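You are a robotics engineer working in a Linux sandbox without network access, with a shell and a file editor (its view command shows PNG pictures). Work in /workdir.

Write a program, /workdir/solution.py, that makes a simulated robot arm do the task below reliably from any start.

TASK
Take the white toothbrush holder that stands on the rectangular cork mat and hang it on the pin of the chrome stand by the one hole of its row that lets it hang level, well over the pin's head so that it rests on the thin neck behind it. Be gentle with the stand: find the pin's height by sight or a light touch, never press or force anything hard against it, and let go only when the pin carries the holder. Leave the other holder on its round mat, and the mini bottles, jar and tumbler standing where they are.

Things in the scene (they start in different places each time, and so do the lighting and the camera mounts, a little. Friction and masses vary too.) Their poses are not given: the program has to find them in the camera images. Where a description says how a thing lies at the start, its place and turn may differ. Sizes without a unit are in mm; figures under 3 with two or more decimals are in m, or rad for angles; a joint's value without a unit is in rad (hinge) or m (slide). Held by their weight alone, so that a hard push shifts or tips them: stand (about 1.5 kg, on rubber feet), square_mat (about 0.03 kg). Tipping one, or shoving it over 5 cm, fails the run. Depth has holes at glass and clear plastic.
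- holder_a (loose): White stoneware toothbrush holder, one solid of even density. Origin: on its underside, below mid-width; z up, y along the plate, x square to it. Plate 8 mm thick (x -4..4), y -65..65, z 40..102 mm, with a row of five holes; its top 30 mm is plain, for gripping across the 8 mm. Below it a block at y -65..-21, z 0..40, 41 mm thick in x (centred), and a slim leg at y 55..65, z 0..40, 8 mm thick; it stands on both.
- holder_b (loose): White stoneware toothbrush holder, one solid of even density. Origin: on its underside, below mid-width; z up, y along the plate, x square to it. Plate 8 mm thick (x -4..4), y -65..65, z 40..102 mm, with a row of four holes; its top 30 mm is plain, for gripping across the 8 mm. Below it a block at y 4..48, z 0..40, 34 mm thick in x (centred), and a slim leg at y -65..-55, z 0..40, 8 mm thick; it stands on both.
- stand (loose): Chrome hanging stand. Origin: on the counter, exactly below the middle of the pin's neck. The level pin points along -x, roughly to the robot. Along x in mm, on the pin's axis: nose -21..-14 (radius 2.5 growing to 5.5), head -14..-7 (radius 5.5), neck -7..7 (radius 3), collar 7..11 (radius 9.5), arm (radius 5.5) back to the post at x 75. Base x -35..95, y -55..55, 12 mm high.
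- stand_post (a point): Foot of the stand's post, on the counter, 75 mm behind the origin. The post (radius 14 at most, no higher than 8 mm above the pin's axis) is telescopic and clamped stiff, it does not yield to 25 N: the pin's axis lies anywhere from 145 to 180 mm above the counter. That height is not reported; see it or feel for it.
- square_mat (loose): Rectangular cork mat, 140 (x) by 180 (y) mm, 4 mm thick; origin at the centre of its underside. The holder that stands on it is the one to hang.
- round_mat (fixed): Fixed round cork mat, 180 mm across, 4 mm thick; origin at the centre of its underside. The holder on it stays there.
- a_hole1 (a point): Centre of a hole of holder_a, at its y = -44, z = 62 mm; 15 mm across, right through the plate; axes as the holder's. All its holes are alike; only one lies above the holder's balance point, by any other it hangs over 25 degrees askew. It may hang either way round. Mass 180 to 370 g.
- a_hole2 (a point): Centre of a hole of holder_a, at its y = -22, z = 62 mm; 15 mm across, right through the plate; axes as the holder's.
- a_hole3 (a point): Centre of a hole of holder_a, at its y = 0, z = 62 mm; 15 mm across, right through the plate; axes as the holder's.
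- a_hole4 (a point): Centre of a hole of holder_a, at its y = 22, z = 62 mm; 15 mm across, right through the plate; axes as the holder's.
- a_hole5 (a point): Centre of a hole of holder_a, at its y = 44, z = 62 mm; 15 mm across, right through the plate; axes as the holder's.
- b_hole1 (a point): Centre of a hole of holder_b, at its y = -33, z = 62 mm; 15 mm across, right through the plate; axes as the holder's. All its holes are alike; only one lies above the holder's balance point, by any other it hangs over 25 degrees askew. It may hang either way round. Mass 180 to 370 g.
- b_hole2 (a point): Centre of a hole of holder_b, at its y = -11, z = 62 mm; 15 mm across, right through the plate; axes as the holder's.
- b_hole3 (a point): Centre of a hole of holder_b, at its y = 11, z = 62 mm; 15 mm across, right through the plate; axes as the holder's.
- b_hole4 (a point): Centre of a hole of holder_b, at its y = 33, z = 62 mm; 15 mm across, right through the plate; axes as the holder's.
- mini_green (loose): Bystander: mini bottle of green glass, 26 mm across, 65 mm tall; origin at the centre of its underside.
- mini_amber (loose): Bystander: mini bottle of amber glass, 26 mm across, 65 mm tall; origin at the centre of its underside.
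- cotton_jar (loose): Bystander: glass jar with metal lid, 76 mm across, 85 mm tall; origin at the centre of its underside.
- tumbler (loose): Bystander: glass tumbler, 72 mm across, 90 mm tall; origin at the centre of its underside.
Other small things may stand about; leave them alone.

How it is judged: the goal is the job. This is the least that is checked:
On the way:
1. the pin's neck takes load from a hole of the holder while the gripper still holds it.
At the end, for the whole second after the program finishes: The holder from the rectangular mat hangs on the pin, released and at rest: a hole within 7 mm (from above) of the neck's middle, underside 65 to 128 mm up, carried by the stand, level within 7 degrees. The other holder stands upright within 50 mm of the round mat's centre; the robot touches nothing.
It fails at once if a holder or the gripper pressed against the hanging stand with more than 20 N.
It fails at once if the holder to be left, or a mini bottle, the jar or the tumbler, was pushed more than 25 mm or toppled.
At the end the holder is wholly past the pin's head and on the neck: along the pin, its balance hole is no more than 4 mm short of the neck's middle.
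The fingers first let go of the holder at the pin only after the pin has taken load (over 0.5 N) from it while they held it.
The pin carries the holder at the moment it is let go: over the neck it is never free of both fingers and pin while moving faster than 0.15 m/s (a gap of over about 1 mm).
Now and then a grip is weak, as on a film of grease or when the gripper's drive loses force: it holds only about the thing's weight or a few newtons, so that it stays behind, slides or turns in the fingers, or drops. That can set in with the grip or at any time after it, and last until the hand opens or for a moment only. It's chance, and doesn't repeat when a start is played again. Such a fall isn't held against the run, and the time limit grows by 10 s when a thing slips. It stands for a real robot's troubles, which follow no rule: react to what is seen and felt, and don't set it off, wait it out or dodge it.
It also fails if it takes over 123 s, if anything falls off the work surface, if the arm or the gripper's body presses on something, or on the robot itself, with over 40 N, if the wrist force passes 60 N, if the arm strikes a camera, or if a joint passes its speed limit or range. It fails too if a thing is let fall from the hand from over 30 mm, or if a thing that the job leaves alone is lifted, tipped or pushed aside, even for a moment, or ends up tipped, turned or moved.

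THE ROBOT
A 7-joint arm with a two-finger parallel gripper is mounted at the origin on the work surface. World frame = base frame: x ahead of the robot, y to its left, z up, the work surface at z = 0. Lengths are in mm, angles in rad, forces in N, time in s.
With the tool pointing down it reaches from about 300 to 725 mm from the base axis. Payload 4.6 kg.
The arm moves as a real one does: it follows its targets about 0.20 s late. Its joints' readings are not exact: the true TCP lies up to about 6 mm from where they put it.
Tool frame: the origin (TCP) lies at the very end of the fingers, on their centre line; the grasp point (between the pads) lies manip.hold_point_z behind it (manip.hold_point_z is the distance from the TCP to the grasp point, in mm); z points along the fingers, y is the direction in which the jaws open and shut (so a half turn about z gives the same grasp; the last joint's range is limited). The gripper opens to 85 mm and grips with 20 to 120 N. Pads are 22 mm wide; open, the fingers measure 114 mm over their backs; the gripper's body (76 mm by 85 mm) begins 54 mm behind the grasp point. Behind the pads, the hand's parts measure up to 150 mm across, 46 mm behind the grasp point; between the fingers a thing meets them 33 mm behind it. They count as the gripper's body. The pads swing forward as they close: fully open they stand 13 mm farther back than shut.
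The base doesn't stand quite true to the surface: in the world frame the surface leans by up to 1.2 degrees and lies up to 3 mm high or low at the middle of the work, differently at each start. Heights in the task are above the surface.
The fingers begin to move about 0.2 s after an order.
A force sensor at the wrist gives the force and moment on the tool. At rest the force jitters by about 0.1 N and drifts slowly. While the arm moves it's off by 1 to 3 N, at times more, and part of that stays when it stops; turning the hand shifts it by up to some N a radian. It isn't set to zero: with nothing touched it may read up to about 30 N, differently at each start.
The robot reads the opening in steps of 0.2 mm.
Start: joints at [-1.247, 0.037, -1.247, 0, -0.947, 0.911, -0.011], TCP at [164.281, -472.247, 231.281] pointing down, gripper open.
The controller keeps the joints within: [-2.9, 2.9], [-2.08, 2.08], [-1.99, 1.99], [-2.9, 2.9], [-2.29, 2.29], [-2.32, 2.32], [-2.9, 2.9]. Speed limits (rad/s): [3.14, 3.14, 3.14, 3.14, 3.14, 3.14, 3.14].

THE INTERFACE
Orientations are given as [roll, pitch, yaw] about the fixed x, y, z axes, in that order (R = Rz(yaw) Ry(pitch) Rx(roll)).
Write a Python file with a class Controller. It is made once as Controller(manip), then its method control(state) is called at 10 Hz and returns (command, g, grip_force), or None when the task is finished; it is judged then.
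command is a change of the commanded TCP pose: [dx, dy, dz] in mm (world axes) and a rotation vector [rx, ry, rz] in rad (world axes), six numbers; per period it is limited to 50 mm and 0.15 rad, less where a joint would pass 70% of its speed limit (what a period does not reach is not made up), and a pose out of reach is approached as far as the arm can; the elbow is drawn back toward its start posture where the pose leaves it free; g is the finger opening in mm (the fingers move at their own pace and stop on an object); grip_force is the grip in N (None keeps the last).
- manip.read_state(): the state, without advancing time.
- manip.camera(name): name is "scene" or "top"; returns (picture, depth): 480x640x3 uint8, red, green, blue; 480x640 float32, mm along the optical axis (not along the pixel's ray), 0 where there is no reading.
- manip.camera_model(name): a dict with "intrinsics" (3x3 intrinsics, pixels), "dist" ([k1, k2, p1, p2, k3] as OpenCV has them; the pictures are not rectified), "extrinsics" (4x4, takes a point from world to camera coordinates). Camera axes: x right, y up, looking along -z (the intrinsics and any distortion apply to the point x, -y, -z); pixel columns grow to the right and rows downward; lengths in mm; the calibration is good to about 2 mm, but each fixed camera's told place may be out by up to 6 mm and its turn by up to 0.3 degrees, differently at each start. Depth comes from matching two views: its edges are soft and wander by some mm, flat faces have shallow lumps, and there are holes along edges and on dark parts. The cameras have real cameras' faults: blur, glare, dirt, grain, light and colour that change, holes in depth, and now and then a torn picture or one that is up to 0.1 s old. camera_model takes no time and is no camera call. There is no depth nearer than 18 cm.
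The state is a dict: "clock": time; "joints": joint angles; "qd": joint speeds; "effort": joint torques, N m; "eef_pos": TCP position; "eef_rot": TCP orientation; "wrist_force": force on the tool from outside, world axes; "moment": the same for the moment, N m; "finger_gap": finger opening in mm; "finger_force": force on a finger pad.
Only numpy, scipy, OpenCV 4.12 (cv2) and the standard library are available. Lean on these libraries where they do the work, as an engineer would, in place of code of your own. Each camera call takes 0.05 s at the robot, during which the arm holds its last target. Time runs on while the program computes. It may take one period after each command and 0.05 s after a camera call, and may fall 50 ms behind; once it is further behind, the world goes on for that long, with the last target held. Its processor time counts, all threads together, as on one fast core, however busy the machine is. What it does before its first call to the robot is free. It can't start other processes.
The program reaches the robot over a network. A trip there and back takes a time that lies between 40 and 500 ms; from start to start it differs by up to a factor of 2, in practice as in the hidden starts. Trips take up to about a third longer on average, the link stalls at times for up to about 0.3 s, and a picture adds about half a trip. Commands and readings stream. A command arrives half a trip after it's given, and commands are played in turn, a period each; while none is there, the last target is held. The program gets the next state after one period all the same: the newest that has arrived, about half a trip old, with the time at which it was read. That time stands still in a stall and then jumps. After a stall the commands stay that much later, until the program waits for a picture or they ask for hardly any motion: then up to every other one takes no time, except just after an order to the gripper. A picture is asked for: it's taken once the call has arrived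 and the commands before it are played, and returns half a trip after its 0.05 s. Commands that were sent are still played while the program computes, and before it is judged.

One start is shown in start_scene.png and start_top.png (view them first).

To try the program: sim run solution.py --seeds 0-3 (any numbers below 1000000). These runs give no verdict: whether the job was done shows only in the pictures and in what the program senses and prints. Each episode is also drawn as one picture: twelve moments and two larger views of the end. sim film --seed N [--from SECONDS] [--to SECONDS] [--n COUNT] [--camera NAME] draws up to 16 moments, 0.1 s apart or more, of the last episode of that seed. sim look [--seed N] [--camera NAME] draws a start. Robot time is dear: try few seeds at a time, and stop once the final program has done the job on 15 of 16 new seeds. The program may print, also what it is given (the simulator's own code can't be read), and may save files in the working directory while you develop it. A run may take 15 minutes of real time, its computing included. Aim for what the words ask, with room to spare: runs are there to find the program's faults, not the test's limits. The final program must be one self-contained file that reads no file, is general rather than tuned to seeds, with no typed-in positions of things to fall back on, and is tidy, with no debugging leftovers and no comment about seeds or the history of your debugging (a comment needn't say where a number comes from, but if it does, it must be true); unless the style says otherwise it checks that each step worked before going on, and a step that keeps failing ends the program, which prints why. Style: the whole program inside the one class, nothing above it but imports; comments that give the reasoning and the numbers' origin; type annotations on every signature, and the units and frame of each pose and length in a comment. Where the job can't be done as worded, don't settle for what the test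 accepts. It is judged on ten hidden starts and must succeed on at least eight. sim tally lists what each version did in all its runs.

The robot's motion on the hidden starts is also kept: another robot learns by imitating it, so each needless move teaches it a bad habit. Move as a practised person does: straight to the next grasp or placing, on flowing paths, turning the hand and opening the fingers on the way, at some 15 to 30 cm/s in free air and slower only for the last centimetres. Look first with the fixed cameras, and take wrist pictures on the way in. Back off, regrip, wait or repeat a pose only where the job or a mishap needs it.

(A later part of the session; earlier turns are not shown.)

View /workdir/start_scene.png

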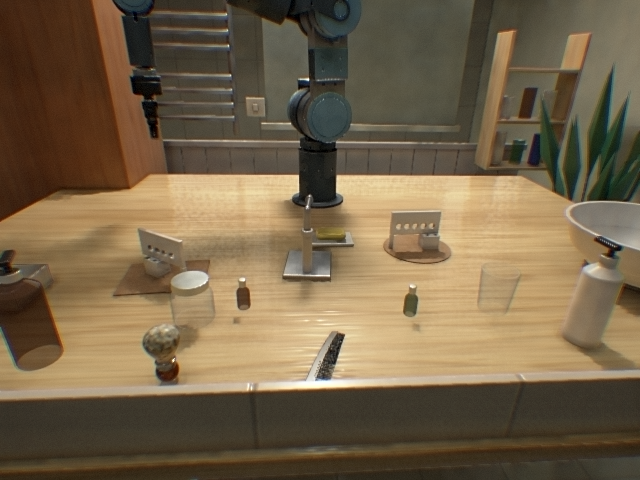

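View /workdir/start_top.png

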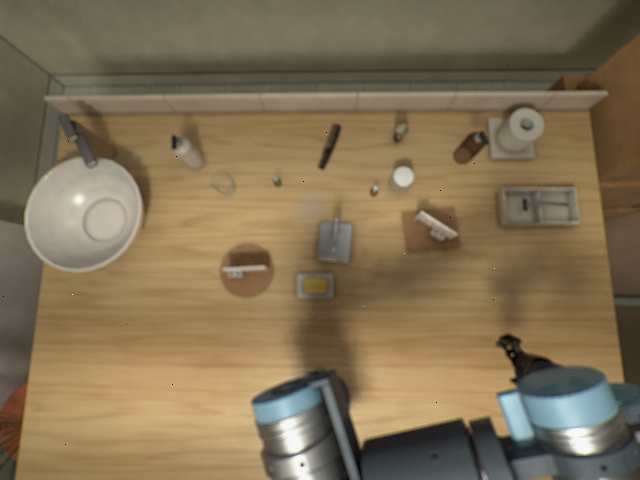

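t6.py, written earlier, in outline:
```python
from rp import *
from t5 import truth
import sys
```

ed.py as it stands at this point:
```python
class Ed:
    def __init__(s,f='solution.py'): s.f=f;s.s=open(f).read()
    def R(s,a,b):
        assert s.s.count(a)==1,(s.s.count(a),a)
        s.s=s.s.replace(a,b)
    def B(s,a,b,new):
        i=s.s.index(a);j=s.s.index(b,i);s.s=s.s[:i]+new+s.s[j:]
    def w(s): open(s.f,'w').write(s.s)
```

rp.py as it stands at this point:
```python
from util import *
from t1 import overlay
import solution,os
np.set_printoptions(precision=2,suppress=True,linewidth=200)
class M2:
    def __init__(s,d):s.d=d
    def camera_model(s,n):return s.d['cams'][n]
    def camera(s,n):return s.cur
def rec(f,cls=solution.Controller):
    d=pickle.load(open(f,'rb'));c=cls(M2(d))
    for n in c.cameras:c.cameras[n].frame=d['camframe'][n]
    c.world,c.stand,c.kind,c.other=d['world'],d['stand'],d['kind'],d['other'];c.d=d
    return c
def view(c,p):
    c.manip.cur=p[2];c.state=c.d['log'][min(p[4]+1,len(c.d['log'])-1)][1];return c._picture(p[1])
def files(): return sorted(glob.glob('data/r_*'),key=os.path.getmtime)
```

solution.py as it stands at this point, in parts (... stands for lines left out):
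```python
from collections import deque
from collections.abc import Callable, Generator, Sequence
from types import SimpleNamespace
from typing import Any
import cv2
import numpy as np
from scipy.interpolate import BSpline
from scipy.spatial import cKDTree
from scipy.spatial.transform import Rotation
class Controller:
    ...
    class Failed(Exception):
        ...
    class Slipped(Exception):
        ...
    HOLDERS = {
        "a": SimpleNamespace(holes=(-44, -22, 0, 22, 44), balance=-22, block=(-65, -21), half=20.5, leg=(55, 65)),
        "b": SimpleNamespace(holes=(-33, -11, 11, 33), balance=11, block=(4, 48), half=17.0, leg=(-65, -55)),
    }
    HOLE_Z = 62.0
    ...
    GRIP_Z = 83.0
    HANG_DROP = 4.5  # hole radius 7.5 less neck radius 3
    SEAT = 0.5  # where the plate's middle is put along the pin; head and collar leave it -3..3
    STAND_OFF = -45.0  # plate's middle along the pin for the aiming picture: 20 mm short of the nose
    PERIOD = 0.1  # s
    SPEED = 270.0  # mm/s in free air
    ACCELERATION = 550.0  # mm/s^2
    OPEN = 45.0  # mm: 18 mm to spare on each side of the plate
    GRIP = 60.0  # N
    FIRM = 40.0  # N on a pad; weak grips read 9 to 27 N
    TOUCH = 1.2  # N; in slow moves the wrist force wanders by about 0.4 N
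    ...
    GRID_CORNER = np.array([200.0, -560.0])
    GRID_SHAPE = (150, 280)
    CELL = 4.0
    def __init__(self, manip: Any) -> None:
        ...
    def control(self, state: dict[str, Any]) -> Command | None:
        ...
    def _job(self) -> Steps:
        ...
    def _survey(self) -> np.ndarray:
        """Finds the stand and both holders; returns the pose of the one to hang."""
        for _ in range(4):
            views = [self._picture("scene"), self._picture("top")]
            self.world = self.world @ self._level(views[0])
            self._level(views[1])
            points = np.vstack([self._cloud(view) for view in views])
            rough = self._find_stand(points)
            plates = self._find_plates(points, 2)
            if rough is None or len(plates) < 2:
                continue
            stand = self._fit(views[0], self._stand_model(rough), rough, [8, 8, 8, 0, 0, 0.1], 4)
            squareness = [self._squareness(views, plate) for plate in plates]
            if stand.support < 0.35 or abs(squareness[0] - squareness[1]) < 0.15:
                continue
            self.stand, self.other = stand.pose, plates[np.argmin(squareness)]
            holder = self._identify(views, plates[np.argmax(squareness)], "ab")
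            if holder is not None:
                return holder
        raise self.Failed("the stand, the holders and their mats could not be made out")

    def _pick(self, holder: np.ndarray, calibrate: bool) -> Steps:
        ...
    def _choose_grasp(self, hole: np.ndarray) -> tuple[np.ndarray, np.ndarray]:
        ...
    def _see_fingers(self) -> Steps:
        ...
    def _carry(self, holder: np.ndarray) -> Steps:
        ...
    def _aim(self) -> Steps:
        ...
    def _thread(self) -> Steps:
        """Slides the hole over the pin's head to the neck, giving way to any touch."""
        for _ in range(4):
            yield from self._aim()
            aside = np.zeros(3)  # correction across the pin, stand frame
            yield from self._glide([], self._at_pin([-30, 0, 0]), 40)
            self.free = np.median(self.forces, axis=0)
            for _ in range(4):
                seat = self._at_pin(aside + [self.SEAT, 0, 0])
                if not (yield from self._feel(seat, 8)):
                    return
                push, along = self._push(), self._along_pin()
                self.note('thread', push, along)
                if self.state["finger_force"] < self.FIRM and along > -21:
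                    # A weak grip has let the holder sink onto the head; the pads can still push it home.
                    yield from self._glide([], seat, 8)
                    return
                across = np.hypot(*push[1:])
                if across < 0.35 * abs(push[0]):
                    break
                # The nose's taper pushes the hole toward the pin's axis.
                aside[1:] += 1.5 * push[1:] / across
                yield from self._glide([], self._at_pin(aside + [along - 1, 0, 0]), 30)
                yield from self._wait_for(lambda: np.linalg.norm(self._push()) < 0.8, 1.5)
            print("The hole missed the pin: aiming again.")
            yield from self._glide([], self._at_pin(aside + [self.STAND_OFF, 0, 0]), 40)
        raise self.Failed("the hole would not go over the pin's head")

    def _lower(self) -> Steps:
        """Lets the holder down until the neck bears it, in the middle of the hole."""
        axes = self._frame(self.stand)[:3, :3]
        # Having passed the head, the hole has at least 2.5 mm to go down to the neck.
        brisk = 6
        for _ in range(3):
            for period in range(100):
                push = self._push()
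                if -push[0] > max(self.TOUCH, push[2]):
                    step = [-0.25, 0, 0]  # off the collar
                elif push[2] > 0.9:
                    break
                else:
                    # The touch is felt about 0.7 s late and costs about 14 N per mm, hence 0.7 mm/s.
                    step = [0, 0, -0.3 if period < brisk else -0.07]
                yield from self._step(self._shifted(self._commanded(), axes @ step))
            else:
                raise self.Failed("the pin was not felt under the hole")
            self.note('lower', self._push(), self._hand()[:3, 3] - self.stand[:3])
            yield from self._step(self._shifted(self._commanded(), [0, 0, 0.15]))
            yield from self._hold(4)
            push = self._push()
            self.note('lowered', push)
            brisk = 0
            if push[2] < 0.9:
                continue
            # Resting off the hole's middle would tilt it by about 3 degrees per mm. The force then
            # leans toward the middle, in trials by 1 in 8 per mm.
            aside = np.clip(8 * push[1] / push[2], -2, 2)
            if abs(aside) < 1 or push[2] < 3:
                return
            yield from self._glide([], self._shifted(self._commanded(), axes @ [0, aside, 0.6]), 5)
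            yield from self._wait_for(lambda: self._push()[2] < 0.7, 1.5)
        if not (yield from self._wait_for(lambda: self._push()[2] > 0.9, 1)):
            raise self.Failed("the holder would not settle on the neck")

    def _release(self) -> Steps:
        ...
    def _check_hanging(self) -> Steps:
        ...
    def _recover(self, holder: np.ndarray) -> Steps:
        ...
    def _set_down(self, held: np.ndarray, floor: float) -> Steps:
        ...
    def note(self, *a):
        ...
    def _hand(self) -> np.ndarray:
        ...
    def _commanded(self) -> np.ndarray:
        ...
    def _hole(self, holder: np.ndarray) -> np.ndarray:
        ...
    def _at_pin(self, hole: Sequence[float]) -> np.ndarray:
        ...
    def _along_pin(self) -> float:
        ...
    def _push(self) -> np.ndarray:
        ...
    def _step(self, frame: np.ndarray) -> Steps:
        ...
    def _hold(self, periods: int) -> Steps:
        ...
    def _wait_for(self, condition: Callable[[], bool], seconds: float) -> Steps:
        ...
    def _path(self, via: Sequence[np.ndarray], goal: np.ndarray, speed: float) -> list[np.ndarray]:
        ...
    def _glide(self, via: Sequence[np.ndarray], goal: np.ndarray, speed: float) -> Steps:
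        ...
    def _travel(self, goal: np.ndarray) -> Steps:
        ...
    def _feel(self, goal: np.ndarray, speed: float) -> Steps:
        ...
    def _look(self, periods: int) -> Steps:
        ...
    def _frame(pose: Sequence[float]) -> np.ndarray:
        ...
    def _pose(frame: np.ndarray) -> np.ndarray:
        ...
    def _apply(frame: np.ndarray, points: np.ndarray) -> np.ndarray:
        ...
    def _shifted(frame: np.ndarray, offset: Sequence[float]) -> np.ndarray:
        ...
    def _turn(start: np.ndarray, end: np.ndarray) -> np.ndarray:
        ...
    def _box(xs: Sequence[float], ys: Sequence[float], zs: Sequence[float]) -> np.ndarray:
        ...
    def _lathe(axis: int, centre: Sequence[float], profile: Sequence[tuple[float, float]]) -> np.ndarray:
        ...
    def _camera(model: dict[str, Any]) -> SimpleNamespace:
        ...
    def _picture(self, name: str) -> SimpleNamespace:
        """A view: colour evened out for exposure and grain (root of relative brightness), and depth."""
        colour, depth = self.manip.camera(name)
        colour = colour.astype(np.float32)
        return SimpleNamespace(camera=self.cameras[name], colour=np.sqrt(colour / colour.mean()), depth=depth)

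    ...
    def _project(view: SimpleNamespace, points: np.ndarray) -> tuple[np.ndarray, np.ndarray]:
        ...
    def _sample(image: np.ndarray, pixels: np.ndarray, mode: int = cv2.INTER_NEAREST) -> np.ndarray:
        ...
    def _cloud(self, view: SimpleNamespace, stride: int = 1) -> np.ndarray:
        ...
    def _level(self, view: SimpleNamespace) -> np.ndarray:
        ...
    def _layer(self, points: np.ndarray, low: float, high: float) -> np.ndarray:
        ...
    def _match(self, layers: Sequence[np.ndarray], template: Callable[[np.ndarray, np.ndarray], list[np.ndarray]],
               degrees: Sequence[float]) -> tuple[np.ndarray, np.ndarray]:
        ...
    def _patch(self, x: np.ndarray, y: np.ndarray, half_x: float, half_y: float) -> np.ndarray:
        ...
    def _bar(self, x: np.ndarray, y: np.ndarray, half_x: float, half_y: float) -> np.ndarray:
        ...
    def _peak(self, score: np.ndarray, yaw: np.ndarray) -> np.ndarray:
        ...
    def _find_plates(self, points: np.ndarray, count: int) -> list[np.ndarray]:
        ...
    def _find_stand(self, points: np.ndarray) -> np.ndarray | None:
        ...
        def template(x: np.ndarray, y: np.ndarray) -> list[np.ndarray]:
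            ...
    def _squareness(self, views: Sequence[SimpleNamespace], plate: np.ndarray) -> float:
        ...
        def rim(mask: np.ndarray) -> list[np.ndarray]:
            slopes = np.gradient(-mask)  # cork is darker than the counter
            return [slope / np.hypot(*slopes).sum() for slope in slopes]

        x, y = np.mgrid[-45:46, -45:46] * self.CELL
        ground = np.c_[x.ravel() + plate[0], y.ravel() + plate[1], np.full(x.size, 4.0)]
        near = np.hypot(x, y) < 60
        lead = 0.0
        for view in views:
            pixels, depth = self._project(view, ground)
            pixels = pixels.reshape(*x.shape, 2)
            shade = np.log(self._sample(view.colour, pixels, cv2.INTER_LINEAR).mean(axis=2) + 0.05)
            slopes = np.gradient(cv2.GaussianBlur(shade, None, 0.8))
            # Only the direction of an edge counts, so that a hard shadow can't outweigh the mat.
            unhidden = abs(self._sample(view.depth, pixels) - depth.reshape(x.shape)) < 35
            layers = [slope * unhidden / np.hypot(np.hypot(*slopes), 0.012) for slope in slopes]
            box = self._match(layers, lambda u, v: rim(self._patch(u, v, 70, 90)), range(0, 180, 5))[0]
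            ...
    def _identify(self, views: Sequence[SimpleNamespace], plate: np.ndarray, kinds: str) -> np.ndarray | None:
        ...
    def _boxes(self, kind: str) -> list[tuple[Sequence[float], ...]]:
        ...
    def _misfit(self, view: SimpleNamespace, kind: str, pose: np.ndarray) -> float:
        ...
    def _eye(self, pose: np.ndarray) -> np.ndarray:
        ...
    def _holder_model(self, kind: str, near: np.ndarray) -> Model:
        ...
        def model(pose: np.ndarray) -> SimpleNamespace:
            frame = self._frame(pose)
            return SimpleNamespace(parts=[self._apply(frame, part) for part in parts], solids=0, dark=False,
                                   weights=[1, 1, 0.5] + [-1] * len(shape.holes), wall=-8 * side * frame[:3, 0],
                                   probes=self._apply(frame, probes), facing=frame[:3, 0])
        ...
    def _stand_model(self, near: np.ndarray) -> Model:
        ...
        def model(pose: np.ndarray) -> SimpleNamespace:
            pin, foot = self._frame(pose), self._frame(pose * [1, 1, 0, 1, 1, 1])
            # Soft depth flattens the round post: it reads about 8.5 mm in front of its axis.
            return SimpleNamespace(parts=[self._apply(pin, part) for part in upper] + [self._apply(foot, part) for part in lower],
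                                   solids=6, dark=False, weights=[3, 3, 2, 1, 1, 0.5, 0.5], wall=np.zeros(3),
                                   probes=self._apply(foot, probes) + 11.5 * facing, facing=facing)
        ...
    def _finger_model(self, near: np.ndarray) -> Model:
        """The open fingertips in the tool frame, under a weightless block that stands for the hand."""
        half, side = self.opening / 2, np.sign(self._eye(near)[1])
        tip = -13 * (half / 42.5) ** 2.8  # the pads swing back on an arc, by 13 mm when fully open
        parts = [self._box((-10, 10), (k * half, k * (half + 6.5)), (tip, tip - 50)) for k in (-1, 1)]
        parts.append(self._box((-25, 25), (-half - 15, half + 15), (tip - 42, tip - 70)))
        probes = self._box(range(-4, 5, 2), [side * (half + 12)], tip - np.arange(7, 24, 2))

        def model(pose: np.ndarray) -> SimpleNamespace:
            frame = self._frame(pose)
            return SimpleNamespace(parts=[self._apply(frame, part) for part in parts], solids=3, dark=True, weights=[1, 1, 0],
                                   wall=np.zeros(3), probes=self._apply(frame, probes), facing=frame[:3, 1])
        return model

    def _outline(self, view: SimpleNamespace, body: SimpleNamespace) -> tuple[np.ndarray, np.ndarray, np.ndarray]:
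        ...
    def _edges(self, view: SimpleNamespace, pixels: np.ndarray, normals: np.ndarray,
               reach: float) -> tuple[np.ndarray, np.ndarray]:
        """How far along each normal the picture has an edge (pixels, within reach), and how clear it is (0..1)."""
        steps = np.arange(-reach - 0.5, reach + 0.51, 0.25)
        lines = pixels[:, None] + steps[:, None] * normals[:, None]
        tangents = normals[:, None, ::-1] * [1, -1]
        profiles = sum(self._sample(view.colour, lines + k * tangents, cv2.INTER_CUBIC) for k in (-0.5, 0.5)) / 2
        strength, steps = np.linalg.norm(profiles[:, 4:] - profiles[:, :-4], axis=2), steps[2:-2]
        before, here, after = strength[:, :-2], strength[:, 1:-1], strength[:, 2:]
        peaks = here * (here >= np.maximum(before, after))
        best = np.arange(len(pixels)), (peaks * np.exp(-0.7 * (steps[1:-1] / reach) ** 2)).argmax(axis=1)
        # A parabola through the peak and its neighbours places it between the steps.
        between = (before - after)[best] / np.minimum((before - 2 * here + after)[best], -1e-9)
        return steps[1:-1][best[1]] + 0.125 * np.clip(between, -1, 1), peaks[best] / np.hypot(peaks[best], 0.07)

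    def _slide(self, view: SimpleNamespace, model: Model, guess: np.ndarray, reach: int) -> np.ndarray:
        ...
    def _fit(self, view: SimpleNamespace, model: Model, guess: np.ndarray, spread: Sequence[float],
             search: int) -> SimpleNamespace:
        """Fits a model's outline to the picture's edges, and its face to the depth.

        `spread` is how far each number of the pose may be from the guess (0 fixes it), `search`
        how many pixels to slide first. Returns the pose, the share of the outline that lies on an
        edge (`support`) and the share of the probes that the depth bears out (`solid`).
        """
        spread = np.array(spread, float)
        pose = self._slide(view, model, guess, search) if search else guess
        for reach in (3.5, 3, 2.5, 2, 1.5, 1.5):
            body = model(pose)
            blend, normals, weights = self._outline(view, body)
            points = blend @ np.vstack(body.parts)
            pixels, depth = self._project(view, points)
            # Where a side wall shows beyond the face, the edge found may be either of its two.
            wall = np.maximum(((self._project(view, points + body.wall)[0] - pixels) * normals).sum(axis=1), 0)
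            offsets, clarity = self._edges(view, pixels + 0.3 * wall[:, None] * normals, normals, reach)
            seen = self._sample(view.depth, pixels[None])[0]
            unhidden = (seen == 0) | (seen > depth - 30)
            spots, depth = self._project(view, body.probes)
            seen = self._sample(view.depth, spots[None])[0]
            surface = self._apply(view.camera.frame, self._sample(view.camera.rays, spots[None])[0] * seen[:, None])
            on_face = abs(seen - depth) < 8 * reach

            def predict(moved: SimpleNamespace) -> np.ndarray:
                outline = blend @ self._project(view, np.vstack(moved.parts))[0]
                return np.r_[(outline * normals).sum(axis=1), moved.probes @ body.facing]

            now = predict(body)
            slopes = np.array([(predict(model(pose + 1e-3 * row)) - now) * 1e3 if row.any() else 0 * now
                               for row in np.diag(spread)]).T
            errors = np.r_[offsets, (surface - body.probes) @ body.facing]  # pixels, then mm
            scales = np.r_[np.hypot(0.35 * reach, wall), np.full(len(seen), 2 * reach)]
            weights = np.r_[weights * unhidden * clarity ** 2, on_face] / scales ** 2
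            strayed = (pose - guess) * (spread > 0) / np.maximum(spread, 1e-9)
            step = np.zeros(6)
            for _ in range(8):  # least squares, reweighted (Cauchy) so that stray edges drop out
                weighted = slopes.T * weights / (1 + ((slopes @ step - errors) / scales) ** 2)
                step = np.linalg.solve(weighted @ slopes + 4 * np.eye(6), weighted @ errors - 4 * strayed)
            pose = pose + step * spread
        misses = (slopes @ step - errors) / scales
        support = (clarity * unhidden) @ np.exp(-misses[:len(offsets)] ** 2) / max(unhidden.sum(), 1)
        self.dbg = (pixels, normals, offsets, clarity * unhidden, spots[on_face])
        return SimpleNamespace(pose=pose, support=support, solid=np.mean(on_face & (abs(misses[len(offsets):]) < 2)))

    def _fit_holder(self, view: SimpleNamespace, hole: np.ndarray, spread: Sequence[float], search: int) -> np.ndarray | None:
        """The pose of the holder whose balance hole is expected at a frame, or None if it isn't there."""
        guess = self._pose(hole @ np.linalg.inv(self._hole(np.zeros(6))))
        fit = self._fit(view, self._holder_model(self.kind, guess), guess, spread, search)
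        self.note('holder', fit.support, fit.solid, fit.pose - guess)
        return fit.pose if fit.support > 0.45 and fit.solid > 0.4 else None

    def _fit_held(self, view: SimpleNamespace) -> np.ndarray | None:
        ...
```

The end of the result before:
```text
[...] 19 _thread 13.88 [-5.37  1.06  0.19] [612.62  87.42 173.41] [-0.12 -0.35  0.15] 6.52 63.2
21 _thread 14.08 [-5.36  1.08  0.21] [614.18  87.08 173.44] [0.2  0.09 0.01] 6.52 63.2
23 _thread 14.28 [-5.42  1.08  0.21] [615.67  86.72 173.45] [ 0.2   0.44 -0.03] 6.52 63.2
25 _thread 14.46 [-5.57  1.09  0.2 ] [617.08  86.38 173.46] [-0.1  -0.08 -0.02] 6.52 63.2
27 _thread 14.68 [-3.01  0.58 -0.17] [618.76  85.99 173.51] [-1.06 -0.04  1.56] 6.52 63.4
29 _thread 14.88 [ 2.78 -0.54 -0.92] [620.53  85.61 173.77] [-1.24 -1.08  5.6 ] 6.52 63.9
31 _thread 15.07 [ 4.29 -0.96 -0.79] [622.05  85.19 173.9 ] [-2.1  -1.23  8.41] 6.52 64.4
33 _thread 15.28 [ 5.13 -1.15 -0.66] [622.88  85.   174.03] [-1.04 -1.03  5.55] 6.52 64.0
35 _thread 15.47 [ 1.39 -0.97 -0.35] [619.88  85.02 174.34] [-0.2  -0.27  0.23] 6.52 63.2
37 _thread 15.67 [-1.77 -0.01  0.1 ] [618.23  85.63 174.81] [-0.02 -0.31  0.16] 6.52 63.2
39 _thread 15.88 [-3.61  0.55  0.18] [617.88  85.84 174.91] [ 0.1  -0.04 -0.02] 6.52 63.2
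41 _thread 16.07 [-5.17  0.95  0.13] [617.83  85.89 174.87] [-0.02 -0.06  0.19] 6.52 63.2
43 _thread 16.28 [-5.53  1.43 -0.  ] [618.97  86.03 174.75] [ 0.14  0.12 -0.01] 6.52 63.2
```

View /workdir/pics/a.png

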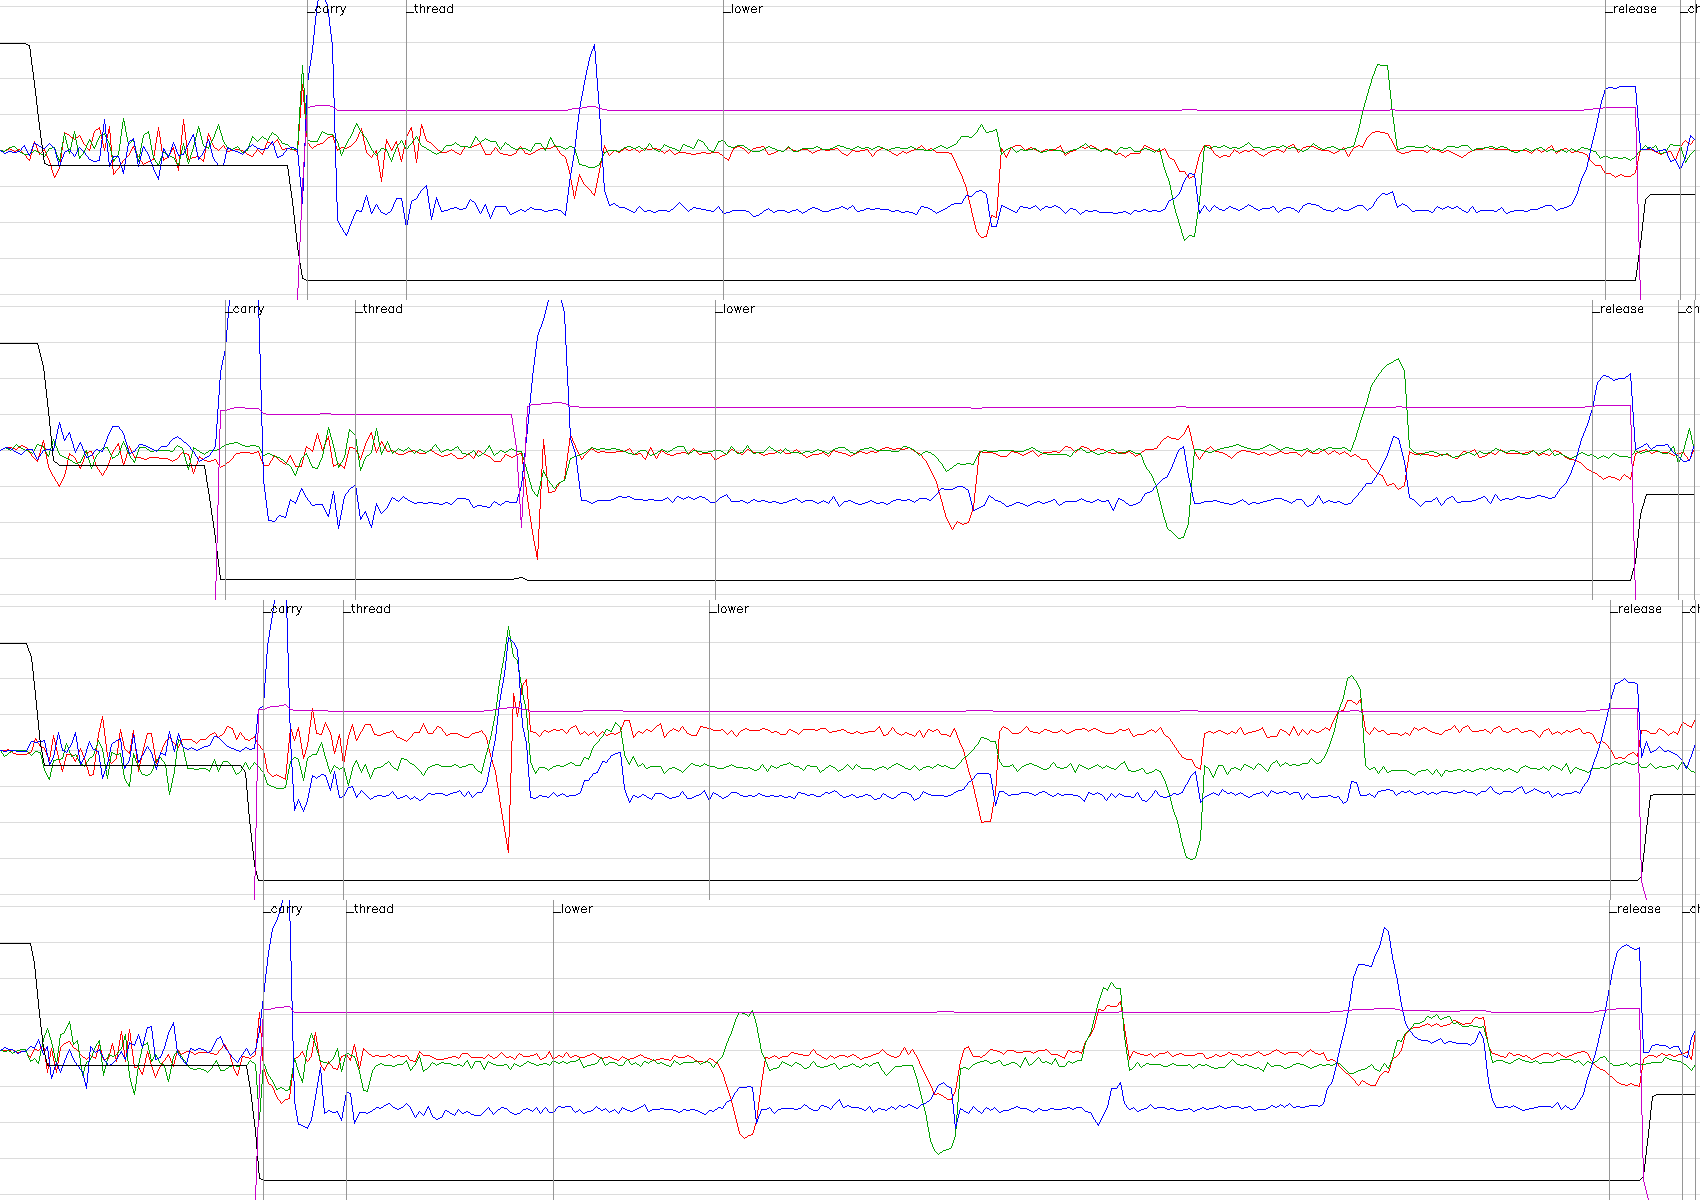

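```bash
cd /workdir; export OMP_NUM_THREADS=1 OPENBLAS_NUM_THREADS=1; cat > t11.py <<'E'
import os;os.environ['OLD']='1'
from t6 import *
import t6
from multiprocessing import Pool
t6.CASES[:]=[x for x in CASES if '2984' not in x[0]]
src=open('solution.py').read()
G=lambda g:("np.sqrt(colour / colour.mean())","(colour / colour.mean())**%g/%g"%(g,2*g))
V={'base':[], 'g1':[G(1)],'g1.5':[G(1.5)],'g2.2':[G(2.2)],
'wall.5':[("0.3 * wall[:","0.5 * wall[:")],'wall0':[("0.3 * wall[:","0 * wall[:")],'wall.7':[("0.3 * wall[:","0.7 * wall[:")],
'g1wall.5':[G(1),("0.3 * wall[:","0.5 * wall[:")],
'g1wall2x':[G(1),("0.35 * reach, wall)","0.35 * reach, 2*wall)")],
'g1holes2':[G(1),("[-1] * len","[-2.5] * len")],
'g1block':[G(1),("[1, 1, 0.5] +","[1, 1, 1.5] +")],
'g1base':[G(1),("1, 1, 0.5, 0.5]","1, 1, 0.2, 0.15]")],
'base.15':[("1, 1, 0.5, 0.5]","1, 1, 0.2, 0.15]")],
'base1.5':[("1, 1, 0.5, 0.5]","1, 1, 0.5, 1.5]")],
'g1collar':[G(1),("[3, 3, 2, 1,","[1, 5, 1, 1,")],
'g1arm':[G(1),("[3, 3, 2, 1,","[2, 2, 2, 2,")],
'g1clar':[G(1),("peaks[best], 0.07","peaks[best], 0.15")],
'g1clip':[("np.sqrt(colour / colour.mean())","np.minimum(colour / colour.mean(),1.7)/2")],
}
def go(k):
    s=src
    for a,b in V[k]: assert a in s,a;s=s.replace(a,b)
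    ns={};exec(s,ns);E=run(ns['Controller'])[0]
    return '%-10s'%k+' mean %s sd %s new %s  z %s'%(E[:,2].mean(0),E[:,2].std(0),E[:6,2].std(0),np.round(E[:,2,2],1))
for r in Pool(4).map(go,V):print(r)
E
python3 t11.py
```

```text
base       mean [ 0.15 -0.11  1.04] sd [1.29 1.58 1.1 ] new [1.29 1.15 1.48]  z [-0.6  3.2 -0.1  0.1  2.9  0.9  0.9  1.3  1.3  1.5  0.6  0.3 -0.2  1.3  0.2  2.8]
g1         mean [ 0.25 -0.13  0.96] sd [1.34 1.57 1.04] new [1.33 1.14 1.47]  z [-0.6  3.1 -0.1  0.2  3.   0.8  0.6  1.4  1.1  1.6  0.5  0.2 -0.1  1.5  0.4  1.8]
g1.5       mean [ 0.32 -0.13  0.95] sd [1.36 1.5  1.03] new [1.34 1.09 1.47]  z [-0.5  3.1 -0.1  0.1  3.1  0.8  0.4  1.6  1.   1.6  0.4  0.2 -0.2  1.4  0.6  1.6]
g2.2       mean [ 0.44 -0.09  0.99] sd [1.39 1.43 1.03] new [1.41 1.04 1.46]  z [-0.4  3.3  0.   0.1  3.   0.9  0.6  1.6  0.9  1.8  0.3  0.3 -0.2  1.4  0.7  1.6]
wall.5     mean [ 0.13 -0.11  0.97] sd [1.3  1.62 1.09] new [1.29 1.15 1.45]  z [-0.6  3.1 -0.2  0.2  2.9  0.8  0.9  1.2  1.3  1.4  0.5  0.2 -0.2  1.2  0.2  2.7]
wall0      mean [ 0.16 -0.13  1.04] sd [1.3  1.56 1.16] new [1.28 1.16 1.52]  z [-0.6  3.4 -0.2  0.2  2.9  1.   0.5  1.5  1.4  1.5  0.7  0.3 -0.2  1.3  0.2  2.9]
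wall.7     mean [ 0.12 -0.09  0.94] sd [1.29 1.62 1.06] new [1.27 1.12 1.39]  z [-0.6  2.9 -0.1  0.3  2.9  0.7  0.9  1.2  1.1  1.3  0.3  0.4 -0.3  1.3  0.2  2.7]
g1wall.5   mean [ 0.23 -0.13  0.91] sd [1.32 1.6  1.  ] new [1.31 1.14 1.43]  z [-0.6  3.  -0.2  0.1  3.   0.8  0.8  1.3  1.   1.5  0.4  0.2 -0.2  1.4  0.3  1.7]
g1wall2x   mean [ 0.26 -0.12  0.99] sd [1.31 1.58 1.04] new [1.3  1.12 1.46]  z [-0.6  3.1 -0.1  0.2  3.   1.   0.5  1.5  1.4  1.5  0.4  0.3 -0.   1.5  0.3  1.9]
g1holes2   mean [0.25 0.17 0.86] sd [1.35 1.22 1.03] new [1.34 1.14 1.48]  z [-0.6  3.2 -0.1  0.   2.9  0.9  0.7  1.3  1.   1.6 -0.   0.4 -0.1  0.4  0.6  1.8]
g1block    mean [ 0.22 -0.13  1.05] sd [1.33 1.54 1.02] new [1.31 1.14 1.45]  z [-0.5  3.1  0.1  0.2  3.1  0.6  0.8  1.4  1.4  1.6  0.8  0.2  0.1  1.8  0.3  1.8]
g1base     mean [ 0.5  -0.16  1.09] sd [1.3  1.62 1.07] new [1.42 1.21 1.53]  z [-0.4  3.7 -0.   0.4  3.   1.1  0.5  1.6  1.3  1.7  0.6  0.5 -0.1  1.5  0.3  1.7]
base.15    mean [ 0.49 -0.19  1.19] sd [1.26 1.67 1.09] new [1.4  1.28 1.51]  z [-0.4  3.7 -0.1  0.5  2.9  1.1  1.   1.6  1.5  1.7  0.8  0.6 -0.   1.5  0.1  2.5]
base1.5    mean [-0.18 -0.01  0.86] sd [1.45 1.54 1.14] new [1.41 1.04 1.46]  z [-0.8  2.8 -0.2 -0.2  2.9  0.7  0.9  1.   1.2  1.2  0.2 -0.1 -0.4  1.3  0.4  3. ]
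g1collar   mean [ 0.26 -0.16  0.92] sd [1.35 1.57 0.98] new [1.35 1.03 1.33]  z [-0.7  2.7  0.   0.1  2.7  0.8  0.5  1.5  1.2  1.5  0.6  0.1 -0.3  1.4  0.6  2.1]
g1arm      mean [ 0.25 -0.12  0.88] sd [1.34 1.54 1.02] new [1.34 1.11 1.45]  z [-0.6  3.1 -0.1  0.1  2.9  0.6  0.6  1.4  1.   1.5  0.3  0.2 -0.3  1.5  0.4  1.6]
g1clar     mean [ 0.28 -0.12  0.96] sd [1.34 1.54 1.04] new [1.33 1.13 1.45]  z [-0.5  3.2 -0.1  0.2  2.9  0.9  0.6  1.4  1.1  1.6  0.4  0.1 -0.3  1.5  0.5  1.7]
g1clip     mean [ 0.08 -0.14  1.09] sd [1.22 1.71 1.19] new [1.13 1.14 1.37]  z [-0.5  3.2 -0.   0.2  2.5  0.7  0.9  1.3  1.4  1.5  0.5  0.2 -0.1  1.4  0.3  3.9]
```

```bash
cd /workdir; export OMP_NUM_THREADS=1 OPENBLAS_NUM_THREADS=1; python3 - <<'E'
from ed import Ed
e=Ed()
e.R("colour=np.sqrt(colour / colour.mean())","colour=colour / (2 * colour.mean())")
e.R('"""A view: colour evened out for exposure and grain (root of relative brightness), and depth."""','"""A view: the camera, its depth, and its colour scaled to a mean of 0.5 whatever the light."""')
e.R("0.3 * wall[:","0.5 * wall[:")
e.R("[-1] * len","[-2] * len")
e.R("[3, 3, 2, 1, 1, 0.5, 0.5]","[2, 4, 1.5, 1, 1, 0.5, 0.5]")
e.R("        return fit.pose if fit.support","        # Touching the pin showed that the fit puts the holder 0.9 mm too high on average.\n        return fit.pose - [0, 0, 0.9, 0, 0, 0] if fit.support")
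e.R("slopes = np.gradient(-mask)  # cork is darker than the counter","slopes = np.gradient(mask)")
e.B("            shade = np.log(","            box = self._match",'''            red, green, _ = np.log(self._sample(view.colour, pixels, cv2.INTER_LINEAR) + 0.02).transpose(2, 0, 1)
            unhidden = abs(self._sample(view.depth, pixels) - depth.reshape(x.shape)) < 35
            layers = np.zeros((2, *x.shape), np.float32)
            # Cork is darker than the counter, or redder, or both. An edge's direction counts but
            # hardly its strength, so that a hard shadow can't outweigh the mat.
            for cork, blur, grain in ((-green, 0.8, 0.024), (red - green, 1.3, 0.008)):
                slopes = np.array(np.gradient(cv2.GaussianBlur(cork, None, blur)))
                layers += slopes * unhidden / np.hypot(np.hypot(*slopes), grain) / 2
''')
e.B("        half, side = self.opening","        parts = [self._box((-10",'''        half = self.opening / 2
        tip = -13 * (half / 42.5) ** 2.8  # the pads swing back on an arc, by 13 mm when fully open
''')
e.R("        probes = self._box(range(-4, 5, 2), [side * (half + 12)], tip - np.arange(7, 24, 2))\n",'''        # Depth is patchy on the thin fingers, so it is read on the round top of the gripper's body,
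        # which in the depth pictures has a radius of 37 mm from 148 to 166 mm behind the TCP.
        toward = self._eye(near) * [1, 1, 0] / np.hypot(*self._eye(near)[:2])
        probes = np.array([37 * toward + [-k * toward[1], k * toward[0], -z] for k in range(-8, 9, 2) for z in range(148, 167, 2)])
''')
e.R("facing=frame[:3, 1])","facing=frame[:3, :3] @ toward)")
e.R('''                if not (yield from self._feel(seat, 8)):
                    return
''','''                # Slowest where the nose enters, for its taper can wedge before the touch is felt.
                if not ((yield from self._feel(self._at_pin(aside + [-17, 0, 0]), 5.5)) or (yield from self._feel(seat, 12))):
                    return
''')
e.R("self._at_pin([-30, 0, 0]), 40)","self._at_pin([-28, 0, 0]), 35)")
e.R("self._at_pin(aside + [along - 1, 0, 0]), 30)","self._at_pin(aside + [min(along - 1, -17.5), 0, 0]), 30)")
e.B("            # Resting off the hole's middle","        if not (yield from self._wait_for(lambda: self._push()[2] > 0.9",'''            # Resting 1.5 mm off the hole's middle would tilt it by some 4 degrees, and in trials made
            # the force lean by 1 in 10. The arm's own flexing adds a lean of 0.18 toward its base.
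            outward = self.stand[:2] / np.hypot(*self.stand[:2])
            lean = push[1] / push[2] + 0.18 * outward @ axes[:2, 1]
            if abs(lean) < 0.1 or push[2] < 3:
                return
            yield from self._glide([], self._shifted(self._commanded(), axes @ [0, 1.4 * np.sign(lean), 0.6]), 5)
            yield from self._wait_for(lambda: self._push()[2] < 0.7, 1.5)
''')
e.w()
E
cat > t12.py <<'E'
from rp import *
from multiprocessing import Pool
import sys
def go(f):
    d=pickle.load(open(f,'rb'))
    if 'scene_m' in d: d=dict(cams={n:d[n+'_m'] for n in('scene','top')},pics=[('',n,d[n][0]) for n in('scene','top')])
    class M(M2):
        def camera(s,n): return [p for p in d['pics'] if p[1]==n][0][2]
    c=solution.Controller(M(d));out=[f[:13]];c.note=lambda *a:out.extend([a[1],a[2],'%.2f'%a[4]]) if a[0]=='identify' else 0
    sq=c._squareness
    def q(v,p): r=sq(v,p);out.append('%.2f'%r);return r
    c._squareness=q
    try:c._survey()
    except Exception as x: out.append(repr(x))
    if len(d['pics'])>2 and d['pics'][2][1]=='scene' and len(d.get('notes',[]))>2:
        p=d['pics'][2];c.manip=M2(d);c.d=d;v=view(c,p);c.target=d['log'][p[4]-1][2];g=c._pose(c._commanded());c.opening=45
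        r=c._fit(v,c._finger_model(g),g,[6,7,7,0,0,0],9);out+=['fing',(r.pose-g)[:3],'%.2f %.2f'%(r.support,r.solid)]
    return ' '.join(map(str,out))
for r in Pool(4).map(go,sys.argv[1:]):print(r)
E
python3 t12.py data/g[4-7]* old2/r_* data/r_*
```

```text
data/g4_2532. 0.70 -0.43 a [ 3.51  7.12 12.98 15.31] 0.68
data/g5_2529. -0.41 0.47 b [ 6.99 11.15 11.28 13.51] 0.71
data/g6_2535. 0.43 -0.14 a [ 4.11  9.74 17.12 19.44] 0.70
data/g7_2538. -0.32 0.47 a [ 2.06  8.55  9.99 10.44] 0.67
old2/r_1240_1 0.54 -0.22 b [-0.16  3.49  5.91  7.64] 0.72 fing [-4.91 -8.03  5.82] 0.75 0.77
old2/r_1378_1 -0.57 0.62 b [ 6.9  12.   17.27 18.42] 0.57 fing [-1.25  1.41  2.16] 0.83 0.89
old2/r_2105_1 0.75 -0.40 a [ 3.94  8.02 13.4  15.91] 0.67 fing [ 3.79 -4.91  8.1 ] 0.65 0.60
old2/r_2145_1 -0.32 0.46 a [ 2.13  9.04  9.96 11.3 ] 0.69 fing [-1.42  2.93  7.38] 0.71 0.97
old2/r_2531_1 0.43 -0.40 a [ 5.51 12.97 16.9  18.98] 0.71 fing [ 2.41 -0.91 15.39] 0.87 0.98
old2/r_285_10 0.65 -0.44 b [ 4.59  9.67 13.48 14.73] 0.64 fing [-1.42  3.35  3.32] 0.80 0.78
old2/r_3595_1 0.43 -0.08 b [ 4.48  7.93 10.   11.66] 0.65 fing [-3.09  1.49  6.88] 0.61 0.76
old2/r_3963_1 0.39 -0.35 a [ 5.23  9.69 15.56 15.83] 0.60 fing [4.   2.6  5.64] 0.86 0.48
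old2/r_4104_1 -0.41 0.47 b [ 7.02 11.73 11.96 14.04] 0.71 fing [-0.51 -2.67 12.43] 0.57 0.78
old2/r_4416_1 -0.10 0.39 a [ 3.58  8.51 16.21 16.68] 0.69 fing [ 2.69 -0.6   6.3 ] 0.81 0.83
old2/r_5314_1 0.57 -0.37 b [ 3.94  8.37 13.95 14.71] 0.61 fing [ 4.57 -2.45  1.79] 0.82 0.97
old2/r_691_14 -0.26 0.29 b [ 7.71 12.03 13.18 16.1 ] 0.53 fing [6.43 4.5  0.28] 0.62 0.13
data/r_159_21 -0.11 0.30 b [-0.41  5.18  8.46 13.42] 0.80
data/r_1677_2 -0.36 0.56 a [-0.46  2.09  6.45  7.14] 0.73 fing [2.5  2.38 2.56] 0.72 0.57
data/r_2962_2 0.62 -0.55 b [ 5.26 10.34 15.78 16.96] 0.62 fing [-2.31  0.14  3.23] 0.83 0.97
data/r_2984_2 0.47 -0.44 a [ 3.99  8.91 13.22 14.26] 0.68 fing [-0.68  0.39 -1.11] 0.55 1.00
data/r_3047_2 -0.19 0.09 b [ 2.05  6.75 13.21 15.83] 0.69 fing [3.73 0.01 9.61] 0.71 0.97
data/r_3259_2 0.45 -0.33 a [3.05 5.5  9.   9.28] 0.58 fing [3.94 4.56 5.5 ] 0.54 0.93
data/r_4059_2 -0.45 0.34 a [ 2.39  7.85  7.99 10.73] 0.72 fing [ 5.31 -1.55  5.28] 0.77 0.79
data/r_5137_2 -0.39 0.45 b [ 4.1   8.32 11.99 15.07] 0.75 fing [3.26 0.61 3.41] 0.69 1.00
```

```bash
cd /workdir; mkdir -p old3; mv data/r_* old3/; sed -i 's/squareness\[1\]) < 0.15/squareness[1]) < 0.1/' solution.py; cat > drop.py <<'E'
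    _c0=control
    def control(s,state):
        r=s._c0(state)
        if r is None: return r
        if not hasattr(s,'k'):
            s.k=0;s.when=[5,9,13,17,21,27,33,11][int(abs(s.rec['cams']['scene']['extrinsics'][0,3]*100))%8]
        if s.k or s.tag()=='_carry': s.k+=1
        if s.when<=s.k<s.when+4:
            if s.k==s.when: print('DROP at tick',s.k,s.tag(),s._commanded()[:3,3])
            return r[0],11.,r[2]
        return r
E
cat solution.py devtail.py drop.py > dev.py; sim run dev.py --seeds 20-27
```

```text
seed 20: ran (20.93 s, 0.78 s of it while the program computed)
  peaks (forces smoothed over 0.04 s; joint_speed as a share of its limit): {'wrist_N': 10.49, 'joint_speed': 0.3}
  printed:
    0.0 identify a [ 3.63  7.99 14.53 15.02] [435.12 316.09   4.89   0.     0.     2.86] 0.6 1.0 [571.6  -92.9  162.72   0.     0.     0.06]
    6.2 fingers [-0.69  0.94  2.73  0.    0.    0.  ] 0.84 1.0
    8.9 carry 22.0 0
    DROP at tick 27 _thread [526.68 -95.55 183.72]
    11.9 holder 0.34 0.0 [  1.45  13.64 -21.93   0.01  -0.     0.  ]
    11.9 aim 0.75 [-0.74 -0.15 -0.25  0.    0.    0.  ]
    13.3 holder 0.38 0.0 [  1.11  -1.95 -15.91   0.01  -0.    -0.  ]
    13.3 aim 0.74 [-1.28 -0.08 -0.23  0.    0.    0.  ]
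    At 14.2 s the holder left the fingers.
    15.6 slip 0.0 0.0 [526.74 -95.75 183.99]
    Stopped: the holder is not seen standing anywhere.
    data/r_5301_29220.pkl
seed 21: ran (16.02 s, 0.83 s of it while the program computed)
  peaks (forces smoothed over 0.04 s; joint_speed as a share of its limit): {'wrist_N': 8.71, 'joint_speed': 0.31}
  printed:
    0.0 identify b [ 1.76  7.08  8.76 11.26] [451.7  268.19   5.98   0.     0.     2.43] 0.65 1.0 [631.12 -74.74 161.46   0.     0.    -0.05]
    5.6 fingers [-0.72 -0.6   8.39  0.    0.    0.  ] 0.74 1.0
    8.0 carry 22.0 0
    DROP at tick 13 _carry [478.23  69.55 182.46]
    At 10.3 s the holder left the fingers.
    11.4 slip 0.0 0.0 [586.17 -72.56 182.73]
    Stopped: the holder is not seen standing anywhere.
    data/r_6202_29221.pkl
seed 22: ran (36.21 s, 0.84 s of it while the program computed)
  peaks (forces smoothed over 0.04 s; joint_speed as a share of its limit): {'wrist_N': 12.57, 'joint_speed': 0.23}
  printed:
    0.0 identify a [0.03 5.56 7.74 8.36] [554.98 401.82   4.11   0.     0.     3.53] 0.69 0.99 [652.63  30.59 159.67   0.     0.     0.69]
    6.6 fingers [-1.76  2.35  6.79  0.    0.    0.  ] 0.54 0.89
    9.1 carry 22.0 0
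    At 9.2 s the grip went weak.
    10.4 slip 7.82 9.23 [546.68 421.98  90.9 ]
    10.4 holder 0.71 0.94 [ 1.72 -0.66 -3.39  0.01 -0.    0.  ]
    10.4 identify a [-6.66 -0.45] [556.94 401.37   4.5    0.     0.     3.53] 0.71 0.93 [652.63  30.59 159.67   0.     0.     0.69]
    DROP at tick 27 _pick [548.59 421.73  87.5 ]
    12.6 carry 22.0 0
    At 13.2 s the grip went weak.
    14.5 slip 0.0 0.0 [544.19 395.45 169.87]
    14.5 identify a [-7.   -1.26] [557.88 402.59   4.29   0.     0.     3.53] 0.72 0.99 [652.63  30.59 159.67   0.     0.     0.69]
    17.6 carry 22.0 0
    20.6 holder 0.72 0.96 [ 1.45 -1.86 -0.57 -0.    0.   -0.  ]
    20.6 aim 0.76 [ 0.13 -0.1   0.04  0.    0.    0.  ]
    20.6 grip [ 0.    2.51 22.43  3.14 -0.   -1.57]
    31.6 lower [ 0.02 -0.17  0.92] [-1.14  2.08 17.62]
    32.1 lowered [-1.13  0.52  4.92]
    34.0 holder 0.67 0.99 [-0.16  1.54 -0.88 -0.02  0.01 -0.  ]
    34.0 hung [ 0.45 -0.01 -5.83  0.02 -0.01 -0.  ]
    Done: the holder hangs 1.2 degrees from level, +0.5 mm from the middle of the neck.
    data/r_53_29222.pkl
seed 23: ran (32.87 s, 0.62 s of it while the program computed)
  peaks (forces smoothed over 0.04 s; joint_speed as a share of its limit): {'wrist_N': 16.44, 'joint_speed': 0.26}
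  printed:
    0.0 identify b [ 4.61 11.5  14.18 15.99] [347.5  288.57   6.04   0.     0.     0.11] 0.8 0.98 [610.82  -7.54 146.44   0.     0.    -0.14]
    5.9 fingers [0.14 4.02 4.58 0.   0.   0.  ] 0.74 1.0
    8.6 carry 22.0 0
    DROP at tick 13 _carry [419.88 112.94 167.44]
    At 11.0 s the holder left the fingers.
    12.3 slip 0.0 0.0 [566.22  -1.33 167.72]
    12.3 identify b [-3.41  5.02] [422.72 100.74   1.34   0.     0.    -0.1 ] 0.72 1.0 [610.82  -7.54 146.44   0.     0.    -0.14]
    16.2 carry 22.0 0
    18.3 holder 0.82 1.0 [-0.91 -1.88  0.26 -0.01 -0.   -0.  ]
    18.3 aim 0.64 [ 0.58  0.08 -0.54  0.    0.   -0.  ]
    18.3 grip [ 0.62  1.37 21.73  3.14  0.01 -1.57]
    28.1 lower [-0.41 -0.28  1.07] [ 1.37  0.99 17.8 ]
    28.6 lowered [-1.21 -0.21  5.77]
    30.5 holder 0.71 1.0 [ 0.49 -0.31  1.37 -0.   -0.   -0.01]
    30.5 hung [ 0.49 -0.08 -4.06 -0.   -0.   -0.01]
    Done: the holder hangs 0.2 degrees from level, +0.5 mm from the middle of the neck.
    data/r_202_29223.pkl
seed 24: ran (13.07 s, 0.79 s of it while the program computed)
  peaks (forces smoothed over 0.04 s; joint_speed as a share of its limit): {'wrist_N': 17.29, 'joint_speed': 0.26}
  printed:
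    0.0 identify a [ 5.5  10.86 17.48 17.98] [ 404.76 -211.02    3.32    0.      0.      3.14] 0.61 0.97 [603.91 -79.74 168.36   0.     0.     0.02]
    4.1 fingers [-0.72  0.74  1.68  0.    0.    0.  ] 0.84 0.83
    6.2 carry 22.0 0
    DROP at tick 5 _carry [ 404.77 -188.97  153.55]
    At 7.7 s the holder left the fingers.
    8.8 slip 0.0 0.0 [554.11 -82.77 189.7 ]
    Stopped: the holder is not seen standing anywhere.
    data/r_2560_30389.pkl
seed 25: ran (14.82 s, 0.83 s of it while the program computed)
  peaks (forces smoothed over 0.04 s; joint_speed as a share of its limit): {'wrist_N': 13.61, 'joint_speed': 0.24}
  printed:
    0.0 identify b [ 3.26  7.22  9.75 11.73] [338.01 338.26   3.58   0.     0.     3.73] 0.64 0.93 [621.15  75.26 158.84   0.     0.     0.34]
    5.7 fingers [ 4.07 -0.78  3.04  0.    0.    0.  ] 0.57 0.93
    7.9 carry 22.0 0
    DROP at tick 5 _carry [345.07 326.43 157.15]
    At 9.4 s the holder left the fingers.
    10.4 slip 0.0 0.0 [491.38 119.78 180.2 ]
    Stopped: the holder is not seen standing anywhere.
    data/r_872_30700.pkl
seed 26: ran (17.65 s, 0.83 s of it while the program computed)
  peaks (forces smoothed over 0.04 s; joint_speed as a share of its limit): {'wrist_N': 9.61, 'joint_speed': 0.19}
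  printed:
    0.0 identify b [ 8.67 11.3  14.05 18.68] [ 579.02 -294.      4.98    0.      0.      3.31] 0.67 0.98 [617.38  48.79 153.17   0.     0.     0.  ]
    4.8 fingers [-1.55  0.77  0.89  0.    0.    0.  ] 0.79 0.73
    7.4 carry 22.0 0
    DROP at tick 21 _thread [572.38  48.78 174.17]
    10.0 holder 0.36 0.0 [  0.41 -14.71 -18.86  -0.01  -0.    -0.  ]
    10.0 aim 0.68 [-0.73  0.11  0.75  0.    0.   -0.  ]
    At 11.0 s the holder left the fingers.
    12.3 slip 0.0 0.0 [572.44  48.56 174.4 ]
    Stopped: the holder is not seen standing anywhere.
    data/r_972_31019.pkl
seed 27: ran (17.97 s, 0.82 s of it while the program computed)
  peaks (forces smoothed over 0.04 s; joint_speed as a share of its limit): {'wrist_N': 8.24, 'joint_speed': 0.27}
  printed:
    0.0 identify a [ 3.12  5.43 13.79 14.86] [517.38 319.75   6.11   0.     0.     3.08] 0.74 0.76 [647.45  32.16 168.64   0.     0.     0.37]
    6.4 fingers [4.76 2.55 2.24 0.   0.   0.  ] 0.79 0.97
    9.0 carry 22.0 0
    DROP at tick 13 _carry [561.25 140.57 189.64]
    At 11.5 s the holder left the fingers.
    12.8 slip 0.0 0.0 [605.58  15.78 190.01]
    Stopped: the holder is not seen standing anywhere.
    data/r_226_31386.pkl
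seed 20 drawn, picture: /workdir/pics/film_40_20.png
seed 21 drawn, picture: /workdir/pics/film_40_21.png
seed 22 drawn, picture: /workdir/pics/film_40_22.png
seed 23 drawn, picture: /workdir/pics/film_40_23.png
seed 24 drawn, picture: /workdir/pics/film_40_24.png
seed 25 drawn, picture: /workdir/pics/film_40_25.png
seed 26 drawn, picture: /workdir/pics/film_40_26.png
seed 27 drawn, picture: /workdir/pics/film_40_27.png
8 run
```

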